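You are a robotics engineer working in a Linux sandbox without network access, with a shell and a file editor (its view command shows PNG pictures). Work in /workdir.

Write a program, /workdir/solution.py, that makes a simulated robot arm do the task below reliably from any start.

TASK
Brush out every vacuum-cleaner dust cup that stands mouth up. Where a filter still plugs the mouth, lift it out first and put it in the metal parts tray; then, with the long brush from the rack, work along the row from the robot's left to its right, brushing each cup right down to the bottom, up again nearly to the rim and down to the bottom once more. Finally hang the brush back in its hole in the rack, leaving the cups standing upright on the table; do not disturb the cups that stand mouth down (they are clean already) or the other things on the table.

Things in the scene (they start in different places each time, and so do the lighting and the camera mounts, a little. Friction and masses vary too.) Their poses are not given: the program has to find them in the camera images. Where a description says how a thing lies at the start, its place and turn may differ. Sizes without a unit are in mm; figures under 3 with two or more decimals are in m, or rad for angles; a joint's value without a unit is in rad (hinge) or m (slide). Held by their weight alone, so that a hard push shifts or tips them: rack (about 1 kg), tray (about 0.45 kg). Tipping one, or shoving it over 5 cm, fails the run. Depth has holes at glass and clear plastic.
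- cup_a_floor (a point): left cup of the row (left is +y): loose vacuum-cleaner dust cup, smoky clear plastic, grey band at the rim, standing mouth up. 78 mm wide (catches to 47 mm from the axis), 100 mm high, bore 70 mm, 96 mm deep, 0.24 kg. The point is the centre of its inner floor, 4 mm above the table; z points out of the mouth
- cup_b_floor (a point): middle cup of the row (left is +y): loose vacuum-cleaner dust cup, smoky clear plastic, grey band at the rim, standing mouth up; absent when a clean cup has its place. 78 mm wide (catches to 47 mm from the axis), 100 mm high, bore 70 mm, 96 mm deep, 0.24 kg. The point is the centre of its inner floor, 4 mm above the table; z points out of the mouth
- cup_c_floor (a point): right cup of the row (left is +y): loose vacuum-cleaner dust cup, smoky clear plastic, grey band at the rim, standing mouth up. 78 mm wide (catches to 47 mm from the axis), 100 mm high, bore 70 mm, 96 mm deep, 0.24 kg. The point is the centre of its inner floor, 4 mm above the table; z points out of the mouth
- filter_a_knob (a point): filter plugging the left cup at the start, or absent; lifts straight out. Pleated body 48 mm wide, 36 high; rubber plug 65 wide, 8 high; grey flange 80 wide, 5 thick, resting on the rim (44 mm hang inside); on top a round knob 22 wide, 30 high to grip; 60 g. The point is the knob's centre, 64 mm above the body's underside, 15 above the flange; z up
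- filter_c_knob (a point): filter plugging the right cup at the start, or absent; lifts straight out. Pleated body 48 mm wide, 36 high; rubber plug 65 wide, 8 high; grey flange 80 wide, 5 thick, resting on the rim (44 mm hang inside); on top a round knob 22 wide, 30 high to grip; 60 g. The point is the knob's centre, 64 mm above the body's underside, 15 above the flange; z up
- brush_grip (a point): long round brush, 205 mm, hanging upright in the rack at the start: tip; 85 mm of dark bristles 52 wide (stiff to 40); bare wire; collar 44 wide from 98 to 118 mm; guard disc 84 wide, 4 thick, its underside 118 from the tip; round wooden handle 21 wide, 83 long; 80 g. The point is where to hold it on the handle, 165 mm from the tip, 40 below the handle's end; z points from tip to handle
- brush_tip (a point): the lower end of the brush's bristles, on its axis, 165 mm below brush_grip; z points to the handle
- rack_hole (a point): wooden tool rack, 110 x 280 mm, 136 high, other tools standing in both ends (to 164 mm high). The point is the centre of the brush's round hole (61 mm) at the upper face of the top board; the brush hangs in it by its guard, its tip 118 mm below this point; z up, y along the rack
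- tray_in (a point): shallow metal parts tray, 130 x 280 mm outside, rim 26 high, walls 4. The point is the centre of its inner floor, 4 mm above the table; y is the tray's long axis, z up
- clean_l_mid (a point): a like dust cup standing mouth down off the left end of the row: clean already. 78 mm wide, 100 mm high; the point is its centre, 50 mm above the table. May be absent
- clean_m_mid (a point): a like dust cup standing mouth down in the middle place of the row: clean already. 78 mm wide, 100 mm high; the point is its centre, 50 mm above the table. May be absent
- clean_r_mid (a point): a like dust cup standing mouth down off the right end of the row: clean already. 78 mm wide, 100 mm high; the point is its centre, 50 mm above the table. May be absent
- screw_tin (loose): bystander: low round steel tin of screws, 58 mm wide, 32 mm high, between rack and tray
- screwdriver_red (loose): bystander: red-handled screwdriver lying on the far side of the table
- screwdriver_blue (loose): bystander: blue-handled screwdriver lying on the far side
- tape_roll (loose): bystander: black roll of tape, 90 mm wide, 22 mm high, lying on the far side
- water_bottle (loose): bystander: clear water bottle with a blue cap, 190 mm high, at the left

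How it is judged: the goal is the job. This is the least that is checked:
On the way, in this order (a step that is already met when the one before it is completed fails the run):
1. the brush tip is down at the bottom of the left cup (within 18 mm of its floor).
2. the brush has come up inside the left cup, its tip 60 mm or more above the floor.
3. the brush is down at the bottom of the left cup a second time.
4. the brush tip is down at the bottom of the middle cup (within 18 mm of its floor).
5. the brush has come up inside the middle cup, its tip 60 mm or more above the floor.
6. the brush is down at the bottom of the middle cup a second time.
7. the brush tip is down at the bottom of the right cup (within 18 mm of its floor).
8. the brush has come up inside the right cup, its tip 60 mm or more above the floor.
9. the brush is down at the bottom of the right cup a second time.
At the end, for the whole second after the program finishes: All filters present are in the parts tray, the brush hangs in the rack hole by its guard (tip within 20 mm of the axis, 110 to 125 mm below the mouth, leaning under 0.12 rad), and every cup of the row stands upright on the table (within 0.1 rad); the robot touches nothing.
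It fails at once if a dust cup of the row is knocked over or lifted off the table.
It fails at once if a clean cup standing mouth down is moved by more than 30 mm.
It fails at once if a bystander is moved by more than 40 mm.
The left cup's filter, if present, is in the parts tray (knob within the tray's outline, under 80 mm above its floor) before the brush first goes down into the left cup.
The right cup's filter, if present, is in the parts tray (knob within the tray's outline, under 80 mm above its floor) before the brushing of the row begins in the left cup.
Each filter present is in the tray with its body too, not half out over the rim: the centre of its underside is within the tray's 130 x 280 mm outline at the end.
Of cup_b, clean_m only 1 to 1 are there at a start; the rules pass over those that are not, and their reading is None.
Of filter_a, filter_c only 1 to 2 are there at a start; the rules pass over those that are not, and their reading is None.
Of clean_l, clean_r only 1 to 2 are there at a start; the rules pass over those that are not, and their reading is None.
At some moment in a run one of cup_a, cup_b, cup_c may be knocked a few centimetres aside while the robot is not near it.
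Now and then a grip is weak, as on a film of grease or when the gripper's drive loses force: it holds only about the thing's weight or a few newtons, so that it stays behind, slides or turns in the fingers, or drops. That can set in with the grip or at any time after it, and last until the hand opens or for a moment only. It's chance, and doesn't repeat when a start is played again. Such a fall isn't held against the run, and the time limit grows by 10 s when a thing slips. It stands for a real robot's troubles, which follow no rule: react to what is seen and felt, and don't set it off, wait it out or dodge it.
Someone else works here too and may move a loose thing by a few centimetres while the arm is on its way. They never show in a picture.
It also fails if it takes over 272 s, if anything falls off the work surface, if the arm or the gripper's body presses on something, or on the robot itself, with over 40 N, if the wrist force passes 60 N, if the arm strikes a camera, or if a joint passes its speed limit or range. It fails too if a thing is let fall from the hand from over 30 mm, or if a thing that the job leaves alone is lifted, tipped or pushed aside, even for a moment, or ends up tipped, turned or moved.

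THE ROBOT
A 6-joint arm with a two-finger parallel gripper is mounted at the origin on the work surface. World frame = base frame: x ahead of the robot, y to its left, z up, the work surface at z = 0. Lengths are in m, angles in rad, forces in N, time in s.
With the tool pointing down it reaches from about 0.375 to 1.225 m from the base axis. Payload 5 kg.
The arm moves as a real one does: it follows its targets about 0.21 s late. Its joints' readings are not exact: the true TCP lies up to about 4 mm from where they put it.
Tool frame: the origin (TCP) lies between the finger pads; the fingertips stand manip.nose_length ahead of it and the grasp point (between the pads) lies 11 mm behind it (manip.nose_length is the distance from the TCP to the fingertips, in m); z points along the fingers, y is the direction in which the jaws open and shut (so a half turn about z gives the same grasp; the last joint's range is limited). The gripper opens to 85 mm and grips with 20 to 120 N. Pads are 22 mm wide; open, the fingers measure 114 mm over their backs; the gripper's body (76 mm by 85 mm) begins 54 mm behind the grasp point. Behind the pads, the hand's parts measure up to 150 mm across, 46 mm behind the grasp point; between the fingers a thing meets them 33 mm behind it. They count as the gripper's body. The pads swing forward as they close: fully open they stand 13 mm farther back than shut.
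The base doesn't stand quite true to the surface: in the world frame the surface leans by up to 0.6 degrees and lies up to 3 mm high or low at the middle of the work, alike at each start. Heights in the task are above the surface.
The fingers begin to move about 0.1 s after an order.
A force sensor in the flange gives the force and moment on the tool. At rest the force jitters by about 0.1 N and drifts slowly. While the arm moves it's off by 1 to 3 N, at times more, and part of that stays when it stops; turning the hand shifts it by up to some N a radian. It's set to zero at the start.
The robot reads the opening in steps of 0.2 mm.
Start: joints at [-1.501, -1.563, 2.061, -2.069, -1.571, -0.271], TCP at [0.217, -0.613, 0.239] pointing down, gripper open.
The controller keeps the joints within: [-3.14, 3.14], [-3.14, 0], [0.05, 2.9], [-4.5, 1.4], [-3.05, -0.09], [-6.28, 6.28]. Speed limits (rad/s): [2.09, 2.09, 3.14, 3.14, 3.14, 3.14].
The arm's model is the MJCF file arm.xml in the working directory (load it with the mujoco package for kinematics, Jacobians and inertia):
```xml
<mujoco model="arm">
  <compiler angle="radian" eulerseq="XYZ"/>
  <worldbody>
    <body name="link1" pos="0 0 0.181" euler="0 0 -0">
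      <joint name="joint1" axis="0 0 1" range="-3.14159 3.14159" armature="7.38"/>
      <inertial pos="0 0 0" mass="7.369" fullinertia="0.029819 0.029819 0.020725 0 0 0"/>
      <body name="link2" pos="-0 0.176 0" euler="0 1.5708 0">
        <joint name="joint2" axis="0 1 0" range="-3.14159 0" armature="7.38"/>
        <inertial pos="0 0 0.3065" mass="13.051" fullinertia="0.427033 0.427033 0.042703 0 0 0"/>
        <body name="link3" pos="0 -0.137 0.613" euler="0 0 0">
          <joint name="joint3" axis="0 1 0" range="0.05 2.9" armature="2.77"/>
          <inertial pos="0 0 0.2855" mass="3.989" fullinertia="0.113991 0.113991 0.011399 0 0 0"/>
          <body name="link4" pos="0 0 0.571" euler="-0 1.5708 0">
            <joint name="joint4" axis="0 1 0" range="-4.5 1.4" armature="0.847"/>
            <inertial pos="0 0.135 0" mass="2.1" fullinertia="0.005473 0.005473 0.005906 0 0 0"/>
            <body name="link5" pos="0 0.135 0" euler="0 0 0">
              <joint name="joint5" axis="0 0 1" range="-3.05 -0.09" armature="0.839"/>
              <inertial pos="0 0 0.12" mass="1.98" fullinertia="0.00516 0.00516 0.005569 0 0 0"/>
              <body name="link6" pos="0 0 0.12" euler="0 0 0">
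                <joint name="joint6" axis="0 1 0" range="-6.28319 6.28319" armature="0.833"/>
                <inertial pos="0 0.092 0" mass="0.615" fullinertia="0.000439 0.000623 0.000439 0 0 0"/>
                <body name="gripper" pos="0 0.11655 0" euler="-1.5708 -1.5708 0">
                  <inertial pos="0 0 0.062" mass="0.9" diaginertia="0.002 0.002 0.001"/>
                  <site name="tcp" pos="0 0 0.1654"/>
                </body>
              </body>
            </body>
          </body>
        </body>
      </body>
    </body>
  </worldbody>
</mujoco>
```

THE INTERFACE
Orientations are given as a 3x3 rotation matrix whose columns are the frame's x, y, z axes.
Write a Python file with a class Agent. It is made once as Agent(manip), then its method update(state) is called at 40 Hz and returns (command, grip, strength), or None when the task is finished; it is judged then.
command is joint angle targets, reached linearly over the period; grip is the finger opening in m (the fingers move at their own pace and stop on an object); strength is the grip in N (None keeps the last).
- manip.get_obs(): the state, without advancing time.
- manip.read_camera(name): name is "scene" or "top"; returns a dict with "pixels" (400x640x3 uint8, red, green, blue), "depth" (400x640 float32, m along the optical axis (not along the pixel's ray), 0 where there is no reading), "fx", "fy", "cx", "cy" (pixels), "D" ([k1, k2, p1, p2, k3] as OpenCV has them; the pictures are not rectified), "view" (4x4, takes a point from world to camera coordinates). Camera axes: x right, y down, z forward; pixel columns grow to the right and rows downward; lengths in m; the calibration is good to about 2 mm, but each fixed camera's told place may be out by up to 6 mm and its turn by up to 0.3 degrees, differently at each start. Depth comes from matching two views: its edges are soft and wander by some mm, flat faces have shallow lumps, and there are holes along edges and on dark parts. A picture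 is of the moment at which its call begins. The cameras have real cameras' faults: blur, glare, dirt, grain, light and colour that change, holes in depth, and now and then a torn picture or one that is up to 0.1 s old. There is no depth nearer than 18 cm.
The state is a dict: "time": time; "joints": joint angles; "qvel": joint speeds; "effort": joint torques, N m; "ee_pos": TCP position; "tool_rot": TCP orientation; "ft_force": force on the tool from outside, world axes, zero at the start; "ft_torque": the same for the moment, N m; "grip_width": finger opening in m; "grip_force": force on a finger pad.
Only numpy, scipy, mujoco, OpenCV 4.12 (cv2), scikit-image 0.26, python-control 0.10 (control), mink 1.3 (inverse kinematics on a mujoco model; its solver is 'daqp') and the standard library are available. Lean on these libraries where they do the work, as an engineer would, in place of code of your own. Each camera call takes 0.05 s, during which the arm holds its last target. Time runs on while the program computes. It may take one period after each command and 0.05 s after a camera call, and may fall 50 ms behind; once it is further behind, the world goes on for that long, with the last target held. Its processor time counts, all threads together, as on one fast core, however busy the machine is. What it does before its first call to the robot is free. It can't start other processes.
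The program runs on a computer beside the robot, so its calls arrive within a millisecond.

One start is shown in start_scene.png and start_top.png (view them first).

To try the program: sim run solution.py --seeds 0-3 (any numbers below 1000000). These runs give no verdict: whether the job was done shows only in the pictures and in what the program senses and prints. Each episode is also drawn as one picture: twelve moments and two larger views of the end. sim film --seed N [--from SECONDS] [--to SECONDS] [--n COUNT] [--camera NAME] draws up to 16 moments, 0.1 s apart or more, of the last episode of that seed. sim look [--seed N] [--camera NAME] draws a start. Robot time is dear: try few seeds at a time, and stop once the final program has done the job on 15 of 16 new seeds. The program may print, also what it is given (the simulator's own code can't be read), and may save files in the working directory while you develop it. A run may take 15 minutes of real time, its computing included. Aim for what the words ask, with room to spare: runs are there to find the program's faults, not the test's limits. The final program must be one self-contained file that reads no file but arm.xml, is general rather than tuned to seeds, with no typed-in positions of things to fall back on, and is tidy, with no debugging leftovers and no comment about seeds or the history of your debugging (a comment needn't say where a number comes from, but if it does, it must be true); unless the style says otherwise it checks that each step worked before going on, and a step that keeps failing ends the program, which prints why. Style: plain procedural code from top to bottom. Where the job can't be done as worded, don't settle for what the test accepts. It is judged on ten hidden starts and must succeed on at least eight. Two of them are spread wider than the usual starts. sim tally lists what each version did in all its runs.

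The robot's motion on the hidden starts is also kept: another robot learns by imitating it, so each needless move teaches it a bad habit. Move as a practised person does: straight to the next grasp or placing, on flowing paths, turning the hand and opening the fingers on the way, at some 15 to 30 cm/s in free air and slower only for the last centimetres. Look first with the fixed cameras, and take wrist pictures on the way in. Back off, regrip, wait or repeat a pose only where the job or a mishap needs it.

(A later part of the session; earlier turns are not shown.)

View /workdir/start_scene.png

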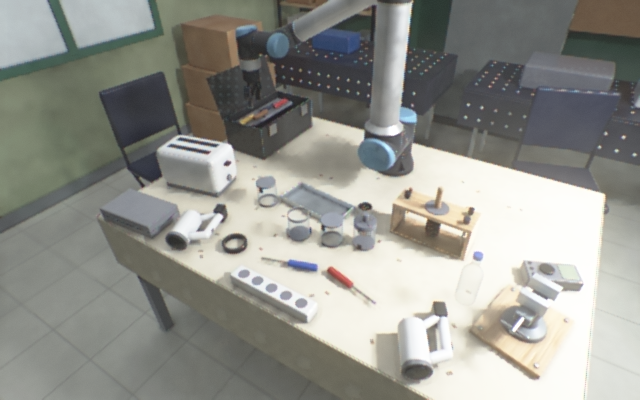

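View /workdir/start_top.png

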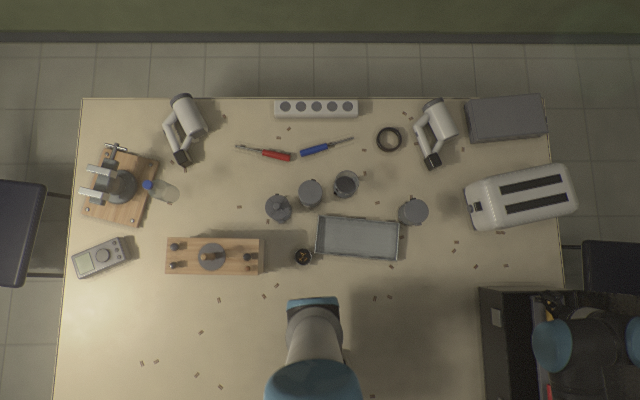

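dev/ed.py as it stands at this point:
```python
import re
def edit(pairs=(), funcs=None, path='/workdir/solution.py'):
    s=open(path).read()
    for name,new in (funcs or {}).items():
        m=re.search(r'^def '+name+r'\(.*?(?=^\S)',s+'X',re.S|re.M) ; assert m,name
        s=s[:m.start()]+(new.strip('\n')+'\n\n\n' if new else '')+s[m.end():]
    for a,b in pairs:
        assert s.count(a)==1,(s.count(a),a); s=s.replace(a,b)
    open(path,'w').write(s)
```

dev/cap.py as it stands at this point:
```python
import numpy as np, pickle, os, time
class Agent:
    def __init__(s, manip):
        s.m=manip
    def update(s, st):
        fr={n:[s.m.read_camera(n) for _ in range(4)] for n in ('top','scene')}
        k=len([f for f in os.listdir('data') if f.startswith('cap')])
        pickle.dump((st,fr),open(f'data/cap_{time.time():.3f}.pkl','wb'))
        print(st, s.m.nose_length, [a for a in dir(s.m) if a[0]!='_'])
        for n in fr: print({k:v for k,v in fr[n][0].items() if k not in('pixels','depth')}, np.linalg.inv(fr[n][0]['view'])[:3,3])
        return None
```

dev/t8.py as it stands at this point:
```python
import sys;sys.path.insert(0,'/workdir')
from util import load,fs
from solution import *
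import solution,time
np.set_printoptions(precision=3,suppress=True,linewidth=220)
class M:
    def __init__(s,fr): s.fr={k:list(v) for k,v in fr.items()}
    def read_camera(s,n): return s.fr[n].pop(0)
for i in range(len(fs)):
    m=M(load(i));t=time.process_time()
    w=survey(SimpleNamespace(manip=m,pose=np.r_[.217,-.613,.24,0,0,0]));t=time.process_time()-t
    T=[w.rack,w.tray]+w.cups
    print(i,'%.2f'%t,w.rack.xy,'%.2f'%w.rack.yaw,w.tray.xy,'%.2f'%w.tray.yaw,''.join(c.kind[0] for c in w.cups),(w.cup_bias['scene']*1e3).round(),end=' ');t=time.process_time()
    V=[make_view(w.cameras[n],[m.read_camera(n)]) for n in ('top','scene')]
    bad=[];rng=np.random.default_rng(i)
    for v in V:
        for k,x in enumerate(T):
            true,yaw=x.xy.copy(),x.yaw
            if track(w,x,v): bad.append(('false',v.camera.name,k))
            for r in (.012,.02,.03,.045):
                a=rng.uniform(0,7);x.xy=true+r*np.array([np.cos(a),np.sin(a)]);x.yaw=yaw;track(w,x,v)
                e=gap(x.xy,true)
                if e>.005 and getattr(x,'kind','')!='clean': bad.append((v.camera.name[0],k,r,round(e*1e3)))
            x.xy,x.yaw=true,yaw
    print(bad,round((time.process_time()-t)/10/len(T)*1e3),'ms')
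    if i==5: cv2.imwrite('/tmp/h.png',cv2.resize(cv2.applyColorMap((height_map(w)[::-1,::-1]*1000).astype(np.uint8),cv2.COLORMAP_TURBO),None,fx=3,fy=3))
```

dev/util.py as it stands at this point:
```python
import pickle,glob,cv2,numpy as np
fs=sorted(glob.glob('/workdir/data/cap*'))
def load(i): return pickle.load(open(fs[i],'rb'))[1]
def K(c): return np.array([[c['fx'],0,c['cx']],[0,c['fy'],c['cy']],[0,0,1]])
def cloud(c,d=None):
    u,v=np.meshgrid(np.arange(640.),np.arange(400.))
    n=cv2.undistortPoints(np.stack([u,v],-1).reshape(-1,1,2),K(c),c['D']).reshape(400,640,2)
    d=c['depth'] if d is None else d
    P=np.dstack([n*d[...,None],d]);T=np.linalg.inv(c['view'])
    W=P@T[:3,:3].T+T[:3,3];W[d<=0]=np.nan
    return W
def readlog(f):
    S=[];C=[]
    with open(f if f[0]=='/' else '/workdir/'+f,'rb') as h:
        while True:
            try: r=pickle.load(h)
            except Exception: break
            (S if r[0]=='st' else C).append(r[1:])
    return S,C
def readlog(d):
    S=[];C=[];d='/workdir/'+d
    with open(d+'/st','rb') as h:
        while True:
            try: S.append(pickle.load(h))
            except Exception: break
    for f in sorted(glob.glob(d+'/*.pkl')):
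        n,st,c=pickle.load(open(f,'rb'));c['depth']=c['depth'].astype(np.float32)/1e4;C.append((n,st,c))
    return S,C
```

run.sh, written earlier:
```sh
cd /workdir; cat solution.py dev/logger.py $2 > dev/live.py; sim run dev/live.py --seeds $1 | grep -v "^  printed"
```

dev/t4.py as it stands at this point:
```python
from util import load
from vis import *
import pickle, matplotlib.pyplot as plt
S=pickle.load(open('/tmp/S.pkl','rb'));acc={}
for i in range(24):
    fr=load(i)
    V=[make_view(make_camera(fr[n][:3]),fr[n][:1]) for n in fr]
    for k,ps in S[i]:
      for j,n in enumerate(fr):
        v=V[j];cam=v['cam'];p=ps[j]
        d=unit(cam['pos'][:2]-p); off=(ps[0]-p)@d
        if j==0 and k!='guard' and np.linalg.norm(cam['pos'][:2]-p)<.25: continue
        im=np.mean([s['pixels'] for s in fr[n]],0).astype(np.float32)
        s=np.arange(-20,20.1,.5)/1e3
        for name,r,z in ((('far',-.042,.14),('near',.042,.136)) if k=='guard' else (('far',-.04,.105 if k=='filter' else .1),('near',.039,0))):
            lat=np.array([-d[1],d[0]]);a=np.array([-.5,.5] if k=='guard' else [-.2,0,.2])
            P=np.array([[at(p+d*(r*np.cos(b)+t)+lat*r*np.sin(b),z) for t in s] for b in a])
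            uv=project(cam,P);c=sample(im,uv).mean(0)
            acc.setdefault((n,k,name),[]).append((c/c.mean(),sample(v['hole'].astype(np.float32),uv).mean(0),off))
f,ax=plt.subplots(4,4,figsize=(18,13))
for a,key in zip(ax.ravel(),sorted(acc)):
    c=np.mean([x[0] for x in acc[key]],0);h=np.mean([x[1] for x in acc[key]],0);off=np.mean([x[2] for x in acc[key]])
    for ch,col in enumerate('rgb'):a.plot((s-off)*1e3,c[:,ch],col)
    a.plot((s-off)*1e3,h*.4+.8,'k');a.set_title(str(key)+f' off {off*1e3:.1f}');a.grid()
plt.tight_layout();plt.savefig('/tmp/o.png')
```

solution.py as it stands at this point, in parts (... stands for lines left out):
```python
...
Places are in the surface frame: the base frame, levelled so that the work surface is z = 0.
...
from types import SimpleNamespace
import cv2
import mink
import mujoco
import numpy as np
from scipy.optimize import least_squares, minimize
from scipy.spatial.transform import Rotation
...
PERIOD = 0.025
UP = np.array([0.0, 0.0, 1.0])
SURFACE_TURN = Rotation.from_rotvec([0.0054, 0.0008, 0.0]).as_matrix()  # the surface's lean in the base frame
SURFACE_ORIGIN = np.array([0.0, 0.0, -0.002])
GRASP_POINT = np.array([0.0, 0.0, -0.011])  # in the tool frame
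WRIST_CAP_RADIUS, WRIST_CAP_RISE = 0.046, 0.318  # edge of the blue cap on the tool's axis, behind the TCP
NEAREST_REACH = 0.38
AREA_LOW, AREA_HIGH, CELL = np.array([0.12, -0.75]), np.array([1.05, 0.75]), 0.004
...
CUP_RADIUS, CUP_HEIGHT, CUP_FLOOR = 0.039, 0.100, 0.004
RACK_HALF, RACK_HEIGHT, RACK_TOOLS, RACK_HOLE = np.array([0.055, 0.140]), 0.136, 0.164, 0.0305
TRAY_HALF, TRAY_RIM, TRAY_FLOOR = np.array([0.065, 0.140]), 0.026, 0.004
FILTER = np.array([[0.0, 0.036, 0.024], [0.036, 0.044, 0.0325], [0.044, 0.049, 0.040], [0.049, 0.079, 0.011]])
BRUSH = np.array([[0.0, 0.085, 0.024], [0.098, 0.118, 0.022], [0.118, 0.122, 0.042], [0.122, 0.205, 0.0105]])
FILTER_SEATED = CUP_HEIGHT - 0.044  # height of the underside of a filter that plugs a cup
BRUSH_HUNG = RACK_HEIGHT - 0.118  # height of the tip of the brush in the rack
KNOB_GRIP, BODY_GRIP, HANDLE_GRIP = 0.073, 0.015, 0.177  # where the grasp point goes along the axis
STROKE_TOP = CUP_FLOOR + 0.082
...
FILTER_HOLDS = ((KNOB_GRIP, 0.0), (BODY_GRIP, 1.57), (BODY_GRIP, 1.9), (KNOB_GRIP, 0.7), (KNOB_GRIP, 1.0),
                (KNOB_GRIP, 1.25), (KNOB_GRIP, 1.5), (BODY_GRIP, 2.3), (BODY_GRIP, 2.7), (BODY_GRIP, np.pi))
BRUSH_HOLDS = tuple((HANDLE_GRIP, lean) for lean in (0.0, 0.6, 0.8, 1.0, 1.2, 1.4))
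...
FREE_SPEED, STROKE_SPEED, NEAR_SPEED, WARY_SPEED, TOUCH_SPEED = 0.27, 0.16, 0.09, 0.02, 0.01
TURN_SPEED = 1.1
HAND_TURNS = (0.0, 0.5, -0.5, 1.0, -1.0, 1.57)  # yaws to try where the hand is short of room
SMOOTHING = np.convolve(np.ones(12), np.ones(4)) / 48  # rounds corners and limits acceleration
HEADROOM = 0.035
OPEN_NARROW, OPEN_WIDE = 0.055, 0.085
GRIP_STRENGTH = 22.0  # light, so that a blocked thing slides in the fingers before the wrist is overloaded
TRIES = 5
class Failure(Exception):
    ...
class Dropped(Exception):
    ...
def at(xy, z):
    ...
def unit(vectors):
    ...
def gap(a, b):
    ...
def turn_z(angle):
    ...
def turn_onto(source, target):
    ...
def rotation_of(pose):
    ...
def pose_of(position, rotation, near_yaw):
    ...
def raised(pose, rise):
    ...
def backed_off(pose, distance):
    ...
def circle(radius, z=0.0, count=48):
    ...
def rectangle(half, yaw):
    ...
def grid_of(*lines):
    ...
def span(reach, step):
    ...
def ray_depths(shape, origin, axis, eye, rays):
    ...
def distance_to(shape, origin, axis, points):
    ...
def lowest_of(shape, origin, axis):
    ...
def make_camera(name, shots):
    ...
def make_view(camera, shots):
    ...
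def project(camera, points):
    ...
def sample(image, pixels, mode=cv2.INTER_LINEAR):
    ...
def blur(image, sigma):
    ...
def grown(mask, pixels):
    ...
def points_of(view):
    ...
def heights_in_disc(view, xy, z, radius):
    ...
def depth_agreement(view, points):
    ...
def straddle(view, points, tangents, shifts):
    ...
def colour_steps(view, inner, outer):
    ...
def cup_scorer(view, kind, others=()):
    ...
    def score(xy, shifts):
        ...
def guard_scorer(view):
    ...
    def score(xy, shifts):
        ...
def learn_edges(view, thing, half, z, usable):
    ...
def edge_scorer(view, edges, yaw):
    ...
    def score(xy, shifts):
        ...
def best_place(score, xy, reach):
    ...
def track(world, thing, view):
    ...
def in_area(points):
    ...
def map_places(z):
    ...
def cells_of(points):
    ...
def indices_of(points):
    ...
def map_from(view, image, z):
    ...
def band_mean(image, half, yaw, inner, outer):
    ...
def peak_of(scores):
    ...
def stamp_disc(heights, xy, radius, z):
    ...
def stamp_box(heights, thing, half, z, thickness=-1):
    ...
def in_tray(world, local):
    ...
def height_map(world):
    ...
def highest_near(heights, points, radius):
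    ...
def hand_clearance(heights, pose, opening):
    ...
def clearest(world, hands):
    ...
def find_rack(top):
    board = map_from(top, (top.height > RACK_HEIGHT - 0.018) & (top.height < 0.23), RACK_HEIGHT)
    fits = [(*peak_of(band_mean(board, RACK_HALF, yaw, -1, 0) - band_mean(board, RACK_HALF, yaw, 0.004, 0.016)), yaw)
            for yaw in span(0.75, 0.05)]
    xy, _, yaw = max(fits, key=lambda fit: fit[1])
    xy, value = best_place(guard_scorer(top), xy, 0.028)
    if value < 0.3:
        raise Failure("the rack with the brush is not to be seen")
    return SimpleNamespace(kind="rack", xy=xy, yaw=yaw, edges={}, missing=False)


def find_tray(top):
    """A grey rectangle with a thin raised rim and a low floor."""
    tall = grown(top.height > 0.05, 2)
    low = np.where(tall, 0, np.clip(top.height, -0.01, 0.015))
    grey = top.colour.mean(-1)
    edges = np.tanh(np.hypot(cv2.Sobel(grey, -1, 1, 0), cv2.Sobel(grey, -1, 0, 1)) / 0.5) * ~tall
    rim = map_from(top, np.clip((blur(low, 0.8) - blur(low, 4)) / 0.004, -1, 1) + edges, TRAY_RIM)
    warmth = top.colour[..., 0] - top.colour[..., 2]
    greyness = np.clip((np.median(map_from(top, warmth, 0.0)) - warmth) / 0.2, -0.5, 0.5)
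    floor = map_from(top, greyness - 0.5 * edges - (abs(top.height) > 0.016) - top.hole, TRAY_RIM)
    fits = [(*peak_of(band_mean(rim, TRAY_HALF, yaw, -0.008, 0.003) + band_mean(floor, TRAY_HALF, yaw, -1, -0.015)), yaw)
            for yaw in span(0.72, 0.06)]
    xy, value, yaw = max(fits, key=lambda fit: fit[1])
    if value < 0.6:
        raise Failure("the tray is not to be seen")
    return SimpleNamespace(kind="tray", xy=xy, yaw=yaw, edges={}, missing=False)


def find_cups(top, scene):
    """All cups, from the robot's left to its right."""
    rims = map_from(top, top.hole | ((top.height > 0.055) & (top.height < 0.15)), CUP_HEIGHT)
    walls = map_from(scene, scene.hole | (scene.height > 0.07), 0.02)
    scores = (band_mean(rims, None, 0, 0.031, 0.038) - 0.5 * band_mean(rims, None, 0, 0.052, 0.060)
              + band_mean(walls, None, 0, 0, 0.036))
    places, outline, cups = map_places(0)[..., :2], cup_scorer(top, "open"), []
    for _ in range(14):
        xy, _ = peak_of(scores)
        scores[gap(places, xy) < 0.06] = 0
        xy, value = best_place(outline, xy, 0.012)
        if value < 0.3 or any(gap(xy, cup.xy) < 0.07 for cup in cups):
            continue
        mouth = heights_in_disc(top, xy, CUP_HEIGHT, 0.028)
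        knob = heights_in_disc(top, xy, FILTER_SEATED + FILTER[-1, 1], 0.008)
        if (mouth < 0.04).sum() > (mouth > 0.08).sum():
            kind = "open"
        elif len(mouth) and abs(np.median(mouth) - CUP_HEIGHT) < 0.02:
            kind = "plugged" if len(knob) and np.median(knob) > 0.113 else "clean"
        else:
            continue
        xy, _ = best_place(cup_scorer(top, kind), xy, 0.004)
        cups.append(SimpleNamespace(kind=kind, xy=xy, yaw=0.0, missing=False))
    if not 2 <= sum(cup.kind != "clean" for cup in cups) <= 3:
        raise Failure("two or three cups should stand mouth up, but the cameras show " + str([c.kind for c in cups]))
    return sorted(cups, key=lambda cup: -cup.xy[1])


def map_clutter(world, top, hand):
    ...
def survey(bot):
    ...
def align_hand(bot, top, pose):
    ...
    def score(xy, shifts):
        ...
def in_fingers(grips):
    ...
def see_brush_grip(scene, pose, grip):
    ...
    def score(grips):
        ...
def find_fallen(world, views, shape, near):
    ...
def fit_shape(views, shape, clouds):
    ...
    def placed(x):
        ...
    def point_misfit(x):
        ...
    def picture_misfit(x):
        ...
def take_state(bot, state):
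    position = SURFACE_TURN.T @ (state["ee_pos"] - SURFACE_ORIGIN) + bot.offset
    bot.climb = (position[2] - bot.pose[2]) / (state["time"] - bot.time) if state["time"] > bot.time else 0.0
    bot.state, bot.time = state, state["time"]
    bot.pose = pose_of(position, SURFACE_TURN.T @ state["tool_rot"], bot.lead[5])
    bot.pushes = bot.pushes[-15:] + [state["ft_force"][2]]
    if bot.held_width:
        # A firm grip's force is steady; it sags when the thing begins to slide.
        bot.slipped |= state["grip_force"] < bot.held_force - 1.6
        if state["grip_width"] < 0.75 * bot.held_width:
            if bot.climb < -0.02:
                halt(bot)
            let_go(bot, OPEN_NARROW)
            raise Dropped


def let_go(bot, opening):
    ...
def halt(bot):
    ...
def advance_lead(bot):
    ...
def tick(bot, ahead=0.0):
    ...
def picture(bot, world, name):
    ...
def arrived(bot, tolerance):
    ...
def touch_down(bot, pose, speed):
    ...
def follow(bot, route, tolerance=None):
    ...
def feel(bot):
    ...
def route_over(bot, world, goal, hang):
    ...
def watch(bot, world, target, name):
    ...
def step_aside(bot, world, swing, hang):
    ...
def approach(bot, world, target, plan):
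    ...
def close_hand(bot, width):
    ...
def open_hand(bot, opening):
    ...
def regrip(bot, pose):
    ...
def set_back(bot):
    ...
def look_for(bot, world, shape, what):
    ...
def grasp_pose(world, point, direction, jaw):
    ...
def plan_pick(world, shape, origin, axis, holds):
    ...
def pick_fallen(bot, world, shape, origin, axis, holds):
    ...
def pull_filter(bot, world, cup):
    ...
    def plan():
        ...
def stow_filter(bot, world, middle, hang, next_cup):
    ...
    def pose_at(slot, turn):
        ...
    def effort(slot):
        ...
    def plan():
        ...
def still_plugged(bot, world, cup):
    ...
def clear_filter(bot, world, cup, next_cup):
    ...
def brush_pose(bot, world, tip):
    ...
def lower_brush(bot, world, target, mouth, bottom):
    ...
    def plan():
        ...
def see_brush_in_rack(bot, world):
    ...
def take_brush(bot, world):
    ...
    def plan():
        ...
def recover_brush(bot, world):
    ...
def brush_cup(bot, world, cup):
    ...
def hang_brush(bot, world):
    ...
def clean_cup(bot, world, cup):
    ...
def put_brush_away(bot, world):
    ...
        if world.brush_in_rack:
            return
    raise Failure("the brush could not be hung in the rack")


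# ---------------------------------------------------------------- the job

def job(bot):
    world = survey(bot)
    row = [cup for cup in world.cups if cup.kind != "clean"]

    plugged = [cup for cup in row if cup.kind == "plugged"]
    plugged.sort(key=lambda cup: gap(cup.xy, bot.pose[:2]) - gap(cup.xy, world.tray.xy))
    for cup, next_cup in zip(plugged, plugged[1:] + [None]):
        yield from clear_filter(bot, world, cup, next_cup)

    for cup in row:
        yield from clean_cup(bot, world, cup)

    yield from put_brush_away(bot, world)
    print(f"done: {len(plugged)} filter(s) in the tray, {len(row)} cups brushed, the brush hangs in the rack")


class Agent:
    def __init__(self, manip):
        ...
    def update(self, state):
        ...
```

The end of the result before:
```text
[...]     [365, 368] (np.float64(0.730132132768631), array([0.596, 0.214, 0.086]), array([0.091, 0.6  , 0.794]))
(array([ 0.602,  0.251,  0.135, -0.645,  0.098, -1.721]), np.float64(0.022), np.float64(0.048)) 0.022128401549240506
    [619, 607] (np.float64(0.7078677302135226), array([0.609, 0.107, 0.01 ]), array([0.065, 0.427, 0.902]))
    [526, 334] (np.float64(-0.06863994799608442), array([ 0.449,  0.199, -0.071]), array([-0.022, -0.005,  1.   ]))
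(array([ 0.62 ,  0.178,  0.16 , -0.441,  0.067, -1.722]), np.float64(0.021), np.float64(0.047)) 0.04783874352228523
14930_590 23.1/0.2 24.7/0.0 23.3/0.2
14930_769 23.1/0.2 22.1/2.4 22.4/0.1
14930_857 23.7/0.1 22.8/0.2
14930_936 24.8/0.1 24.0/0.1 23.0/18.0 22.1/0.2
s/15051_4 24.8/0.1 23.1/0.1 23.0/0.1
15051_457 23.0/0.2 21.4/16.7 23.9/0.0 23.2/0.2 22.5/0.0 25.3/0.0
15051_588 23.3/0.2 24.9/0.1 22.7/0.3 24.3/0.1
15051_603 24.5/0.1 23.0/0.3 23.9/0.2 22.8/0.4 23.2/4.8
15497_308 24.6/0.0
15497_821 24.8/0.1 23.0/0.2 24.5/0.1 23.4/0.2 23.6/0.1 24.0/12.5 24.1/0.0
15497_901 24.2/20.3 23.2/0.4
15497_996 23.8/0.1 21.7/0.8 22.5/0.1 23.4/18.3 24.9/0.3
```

```bash
cd /workdir/dev; python - <<'E'
from ed import edit
edit(pairs=[('bot.held_force - 1.6','bot.held_force - 1.1'),
('''    walls = map_from(scene, scene.hole | (scene.height > 0.07), 0.02)
    scores = (band_mean(rims, None, 0, 0.031, 0.038) - 0.5 * band_mean(rims, None, 0, 0.052, 0.060)
              + band_mean(walls, None, 0, 0, 0.036))
''','''    lower, upper = (band_mean(map_from(scene, scene.hole | (scene.height > 0.07), z), None, 0, 0, 0.036)
                    for z in (0.02, 0.06))
    scores = band_mean(rims, None, 0, 0.031, 0.038) - 0.5 * band_mean(rims, None, 0, 0.052, 0.060) + lower
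    scores[upper < 0.7] = 0
'''),
('''        xy, _ = peak_of(scores)
        scores[gap''','''        xy, rough = peak_of(scores)
        scores[gap'''),
('if value < 0.3 or any(','if rough < 1.2 or value < 0.3 or any('),
('''def job(bot):
    world = survey(bot)
''','''def job(bot):
    for last in (False, False, True):
        try:
            world = survey(bot)
            break
        except Failure:
            if last:
                raise
'''),
])
E
cd ..; sim run dev/cap.py --seeds 100-123 | grep -c ran; cd dev; python t8.py | cut -c1-170 | tail -25
python - <<'E'
import sys;sys.path.insert(0,'/workdir')
from util import load,fs
from solution import *
class M:
    def __init__(s,fr): s.fr={k:list(v) for k,v in fr.items()}
    def read_camera(s,n): return s.fr[n].pop(0)
ims=[]
for i in range(24,48):
    fr=load(i);w=survey(SimpleNamespace(manip=M(fr),pose=np.r_[.217,-.613,.24,0,0,0]));c=w.cameras['top']
    im=cv2.resize(fr['top'][0]['pixels'][120:300,130:490,::-1],None,fx=1.4,fy=1.4)
    def d(P,col):
        for q in (project(c,P)-[130,120])*1.4: cv2.circle(im,q.round().astype(int),1,col,-1)
    d(rectangle(RACK_HALF,w.rack.yaw)[0]+at(w.rack.xy,.136),(255,0,255));d(rectangle(TRAY_HALF,w.tray.yaw)[0]+at(w.tray.xy,.026),(255,255,0))
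    for k in w.cups:d(circle(.039,.1,20)[0]+at(k.xy,0),{'open':(0,255,0),'plugged':(0,0,255),'clean':(255,0,0)}[k.kind])
    ims.append(im)
cv2.imwrite('/tmp/o.png',np.vstack([np.hstack(ims[r*4:r*4+4]) for r in range(6)]))
E
```

View /tmp/o.png

```text
24
23 0.90 [0.468 0.259] 0.05 [ 0.46  -0.142] 0.06 cpcoc [-6.  1.] [('s', 3, 0.012, 12), ('s', 3, 0.02, 6), ('s', 3, 0.03, 7), ('s', 3, 0.045, 7), ('s', 5, 0.012, 12), ('s',
24 0.87 [ 0.499 -0.141] 0.00 [0.416 0.282] -0.06 cpcp [-6. -2.] [] 9 ms
25 0.91 [0.539 0.309] 0.05 [ 0.396 -0.23 ] 0.06 cpopc [-3.  0.] [] 10 ms
26 0.97 [0.416 0.274] -0.05 [ 0.376 -0.226] 0.00 cpcpc [-9. -1.] [('s', 5, 0.012, 9), ('s', 5, 0.02, 8), ('s', 5, 0.03, 8), ('s', 5, 0.045, 8)] 13 ms
27 1.00 [0.453 0.247] -0.15 [ 0.432 -0.166] 0.12 cpopc [-4. -3.] [] 10 ms
28 0.96 [ 0.548 -0.202] 0.00 [0.464 0.158] -0.06 cpcpc [-5.  0.] [] 10 ms
29 0.94 [0.564 0.179] -0.10 [ 0.428 -0.222] 0.00 cpop [-5. -3.] [] 12 ms
30 0.92 [0.448 0.2  ] 0.10 [ 0.488 -0.202] -0.06 popc [2. 0.] [('s', 2, 0.012, 12)] 10 ms
31 0.90 [0.572 0.285] 0.05 [ 0.368 -0.246] 0.12 popc [-4. -2.] [] 10 ms
32 0.87 [0.456 0.278] 0.00 [ 0.5   -0.202] 0.12 cpopc [-4. -2.] [] 13 ms
33 0.89 [ 0.533 -0.133] 0.00 [0.456 0.314] 0.00 cpop [-4. -2.] [('s', 4, 0.012, 6), ('s', 4, 0.045, 5)] 11 ms
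34 0.93 [0.401 0.237] 0.00 [ 0.392 -0.21 ] 0.12 pcoc [-3.  0.] [] 10 ms
35 0.98 [ 0.466 -0.079] 0.00 [0.44  0.242] 0.00 cpopc [-6. -3.] [] 11 ms
36 0.95 [ 0.383 -0.209] 0.00 [0.364 0.282] 0.00 cpco [-5. -2.] [] 10 ms
37 0.97 [0.424 0.247] -0.10 [ 0.42  -0.114] -0.06 coopc [-6.  0.] [] 10 ms
38 0.92 [0.405 0.181] 0.00 [ 0.384 -0.194] -0.06 pcpc [-4. -2.] [] 10 ms
39 0.91 [ 0.428 -0.143] 0.10 [0.384 0.23 ] 0.06 cpcpc [-5. -2.] [] 10 ms
40 0.92 [0.488 0.115] 0.00 [ 0.54  -0.258] 0.00 cpoo [-5. -3.] [] 10 ms
41 0.97 [0.371 0.223] 0.10 [ 0.54  -0.194] 0.00 cpco [-7. -1.] [] 11 ms
42 0.94 [ 0.407 -0.274] -0.10 [0.452 0.246] 0.06 cpooc [-6. -2.] [] 10 ms
43 0.91 [0.391 0.274] -0.10 [ 0.368 -0.246] -0.12 cpco [-7. -1.] [] 11 ms
44 0.91 [0.558 0.165] 0.00 [ 0.384 -0.198] 0.00 cpcpc [-5. -3.] [] 11 ms
45 0.91 [0.492 0.176] 0.00 [ 0.396 -0.278] -0.06 pcpc [-6. -2.] [] 11 ms
46 0.95 [0.502 0.187] -0.05 [ 0.512 -0.186] 0.00 cpopc [-4.  0.] [('s', 3, 0.012, 6), ('s', 3, 0.02, 7), ('s', 3, 0.03, 6), ('s', 3, 0.045, 6)] 12 ms
47 0.92 [ 0.554 -0.113] -0.10 [0.52 0.29] -0.06 cocpc [-4. -4.] [] 11 ms
```

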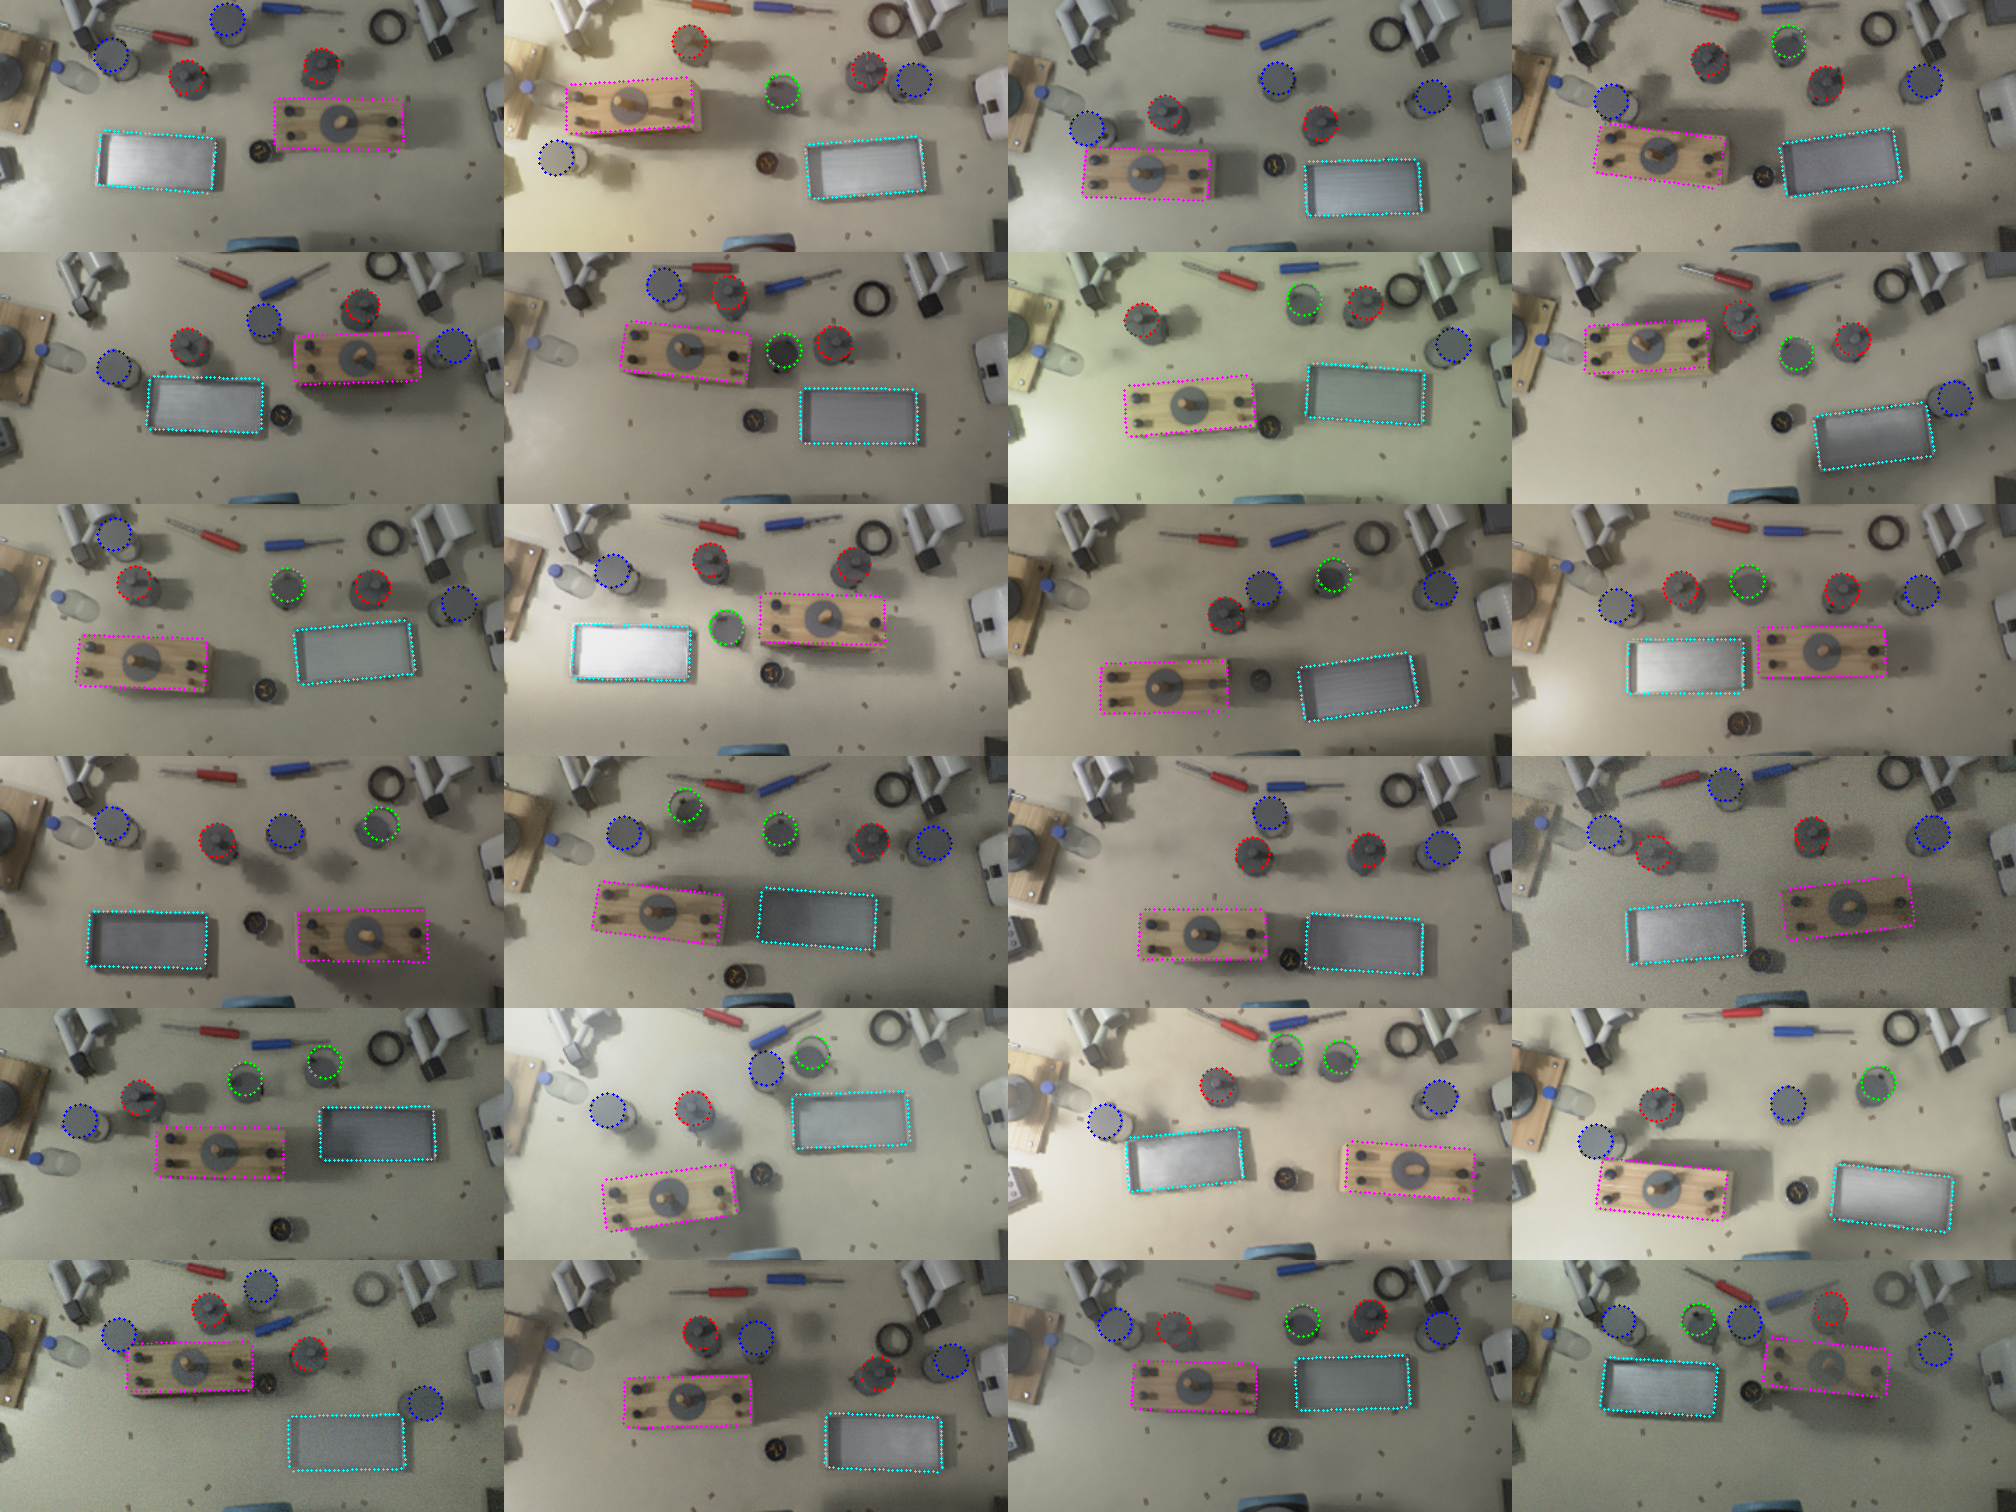

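```bash
cd /workdir/dev; python - <<'E'
from ed import edit
edit(pairs=[('''    xy, _, yaw = max(fits, key=lambda fit: fit[1])
    xy, value = best_place(guard_scorer(top), xy, 0.028)
    if value < 0.3:
        raise Failure("the rack with the brush is not to be seen")
''','''    xy, value, yaw = max(fits, key=lambda fit: fit[1])
    if value < 0.5:
        raise Failure("the rack is not to be seen")
    xy, _ = best_place(guard_scorer(top), xy, 0.016)
''')])
E
sed -i "s/_rng.uniform(.8, 1.15), 'b': _rng.choice(\[.*\])/_rng.uniform(1.0, 1.2), 'b': _rng.choice([1.7, 2.2, 2.5, 7.1])/" inj.py; bash run.sh 12-15 dev/inj.py
```

```text
seed 12: ran (66.53 s, 2.48 s of it while the program computed)
  peaks (forces smoothed over 0.04 s; joint_speed as a share of its limit): {'wrist_N': 25.67, 'joint_speed': 0.33}; upsets: ['cup_a knocked at 15.6 s']
    0.0 LOG logs/15877_684
    5.7 INJECT f [ 0.538 -0.157  0.213]
    6.2 the filter slipped from the fingers
    8.8   moved open top [ 0.556 -0.194] [-2. -4.]
    8.8     fit [245, 263] 0.8
    8.8   fallen (array([0.477, 0.003, 0.021]), array([ 0.935, -0.099,  0.342]))
    16.2   moved open scene [0.705 0.058] [ 7. -4.]
    16.7   moved plugged scene [0.544 0.101] [152.  31.]
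    22.2     fit [443, 324] 0.85
    22.2   fallen (array([0.321, 0.223, 0.027]), array([ 0.939, -0.124,  0.322]))
    35.3 INJECT b [0.588 0.041 0.339]
    35.7 the brush slipped from the fingers
    38.6     fit [494, 371] 0.67
    38.6   fallen (array([ 0.647,  0.09 , -0.   ]), array([-0.012,  0.003,  1.   ]))
    48.6 the grip was slipping and is renewed
    52.2   grip [0.192 0.04  0.002]
    65.2 done: 2 filter(s) in the tray, 3 cups brushed, the brush hangs in the rack
    65.2 contacts 18.5:43.4 29.0:65.9 48.6:169.6 51.0:172.1 53.6:171.9 55.5:171.8 58.9:171.9 60.8:171.9 64.0:185.9 offset [-6.  3.  0.] [1.498 2.211 0.   ] 7
seed 13: ran (68.73 s, 2.42 s of it while the program computed)
  peaks (forces smoothed over 0.04 s; joint_speed as a share of its limit): {'wrist_N': 18.03, 'joint_speed': 0.3}; upsets: ['cup_b was moved 32 mm at 3.3 s', 'cup_a knocked at 48.4 s']
    0.0 LOG logs/15877_41
    3.5   moved open scene [ 0.656 -0.061] [-18. -27.]
    6.0 INJECT f [ 0.623 -0.169  0.195]
    6.5 the filter slipped from the fingers
    9.6     fit [350, 269] 0.81
    9.6   fallen (array([ 0.445, -0.142,  0.027]), array([ 0.947, -0.07 ,  0.313]))
    21.9     fit [408, 307] 0.78
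    21.9   fallen (array([ 0.465, -0.244,  0.025]), array([ 0.923, -0.103,  0.371]))
    36.6 INJECT b [0.714 0.1   0.241]
    37.0 the brush slipped from the fingers
    40.3     fit [423, 468] 0.72
    40.3   fallen (array([0.702, 0.09 , 0.003]), array([0.021, 0.035, 0.999]))
    50.2 the grip was slipping and is renewed
    54.4   moved open scene [0.714 0.099] [ 1. 15.]
    59.1   grip [ 0.179  0.05  -0.006]
    67.4 done: 2 filter(s) in the tray, 3 cups brushed, the brush hangs in the rack
    67.4 contacts 17.9:39.9 30.4:65.8 50.2:168.8 52.6:171.1 55.7:171.1 57.6:171.1 60.3:171.3 62.3:171.2 66.2:185.2 offset [-1.5  3.   0. ] [1.083 1.363 0.   ] 7
seed 14: ran (80.15 s, 2.5 s of it while the program computed)
  peaks (forces smoothed over 0.04 s; joint_speed as a share of its limit): {'wrist_N': 23.35, 'joint_speed': 0.71}; upsets: ['cup_c knocked at 47.6 s']
    0.0 LOG logs/15877_879
    6.1 INJECT f [ 0.602 -0.085  0.196]
    6.5 the filter slipped from the fingers
    9.4     fit [362, 133] 0.78
    9.4   fallen (array([ 0.576, -0.015,  0.028]), array([-0.907, -0.314,  0.282]))
    24.1     fit [440, 224] 0.74
    24.1   fallen (array([0.424, 0.133, 0.025]), array([-0.69 ,  0.603,  0.399]))
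    36.6 INJECT b [ 0.481 -0.112  0.364]
    37.1 the brush slipped from the fingers
    39.6     fit [724, 548] 0.74
    39.6   fallen (array([ 0.517, -0.011,  0.023]), array([0.415, 0.897, 0.151]))
    50.2   moved open scene [ 0.635 -0.124] [-29.  30.]
    50.3   grip [ 0.183 -0.96   0.006]
    50.3   grip [ 0.177 -1.     0.   ]
    78.8 done: 2 filter(s) in the tray, 3 cups brushed, the brush hangs in the rack
    78.8 contacts 19.6:44.0 30.7:65.8 53.6:190.6 62.0:169.8 64.0:169.8 67.4:169.8 69.4:169.8 72.2:169.9 74.2:169.9 77.6:183.9 offset [-5.   6.5  0. ] [4.199 5.24  0.   ] 7
seed 15: ran (13.09 s, 1.34 s of it while the program computed)
  peaks (forces smoothed over 0.04 s; joint_speed as a share of its limit): {'wrist_N': 3.73, 'joint_speed': 0.26}
    0.0 LOG logs/15877_3
    5.7 the grip was slipping and is renewed
    7.3 INJECT f [ 0.673 -0.055  0.199]
    7.7 the filter slipped from the fingers
    10.9   moved open top [ 0.715 -0.111] [3. 1.]
    10.9     fit [175, 245] 0.73
    10.9   fallen (array([ 0.632, -0.031,  0.028]), array([ 0.906, -0.347,  0.243]))
    11.8 stopped: a fallen thing lies where the hand cannot get at it
    11.8 contacts 5.7:None offset [ 0. -1.  0.] [1.746 0.545 0.   ] 4
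seed 12 drawn, picture: /workdir/pics/film_67_12.png
seed 13 drawn, picture: /workdir/pics/film_67_13.png
seed 14 drawn, picture: /workdir/pics/film_67_14.png
seed 15 drawn, picture: /workdir/pics/film_67_15.png
4 run
```

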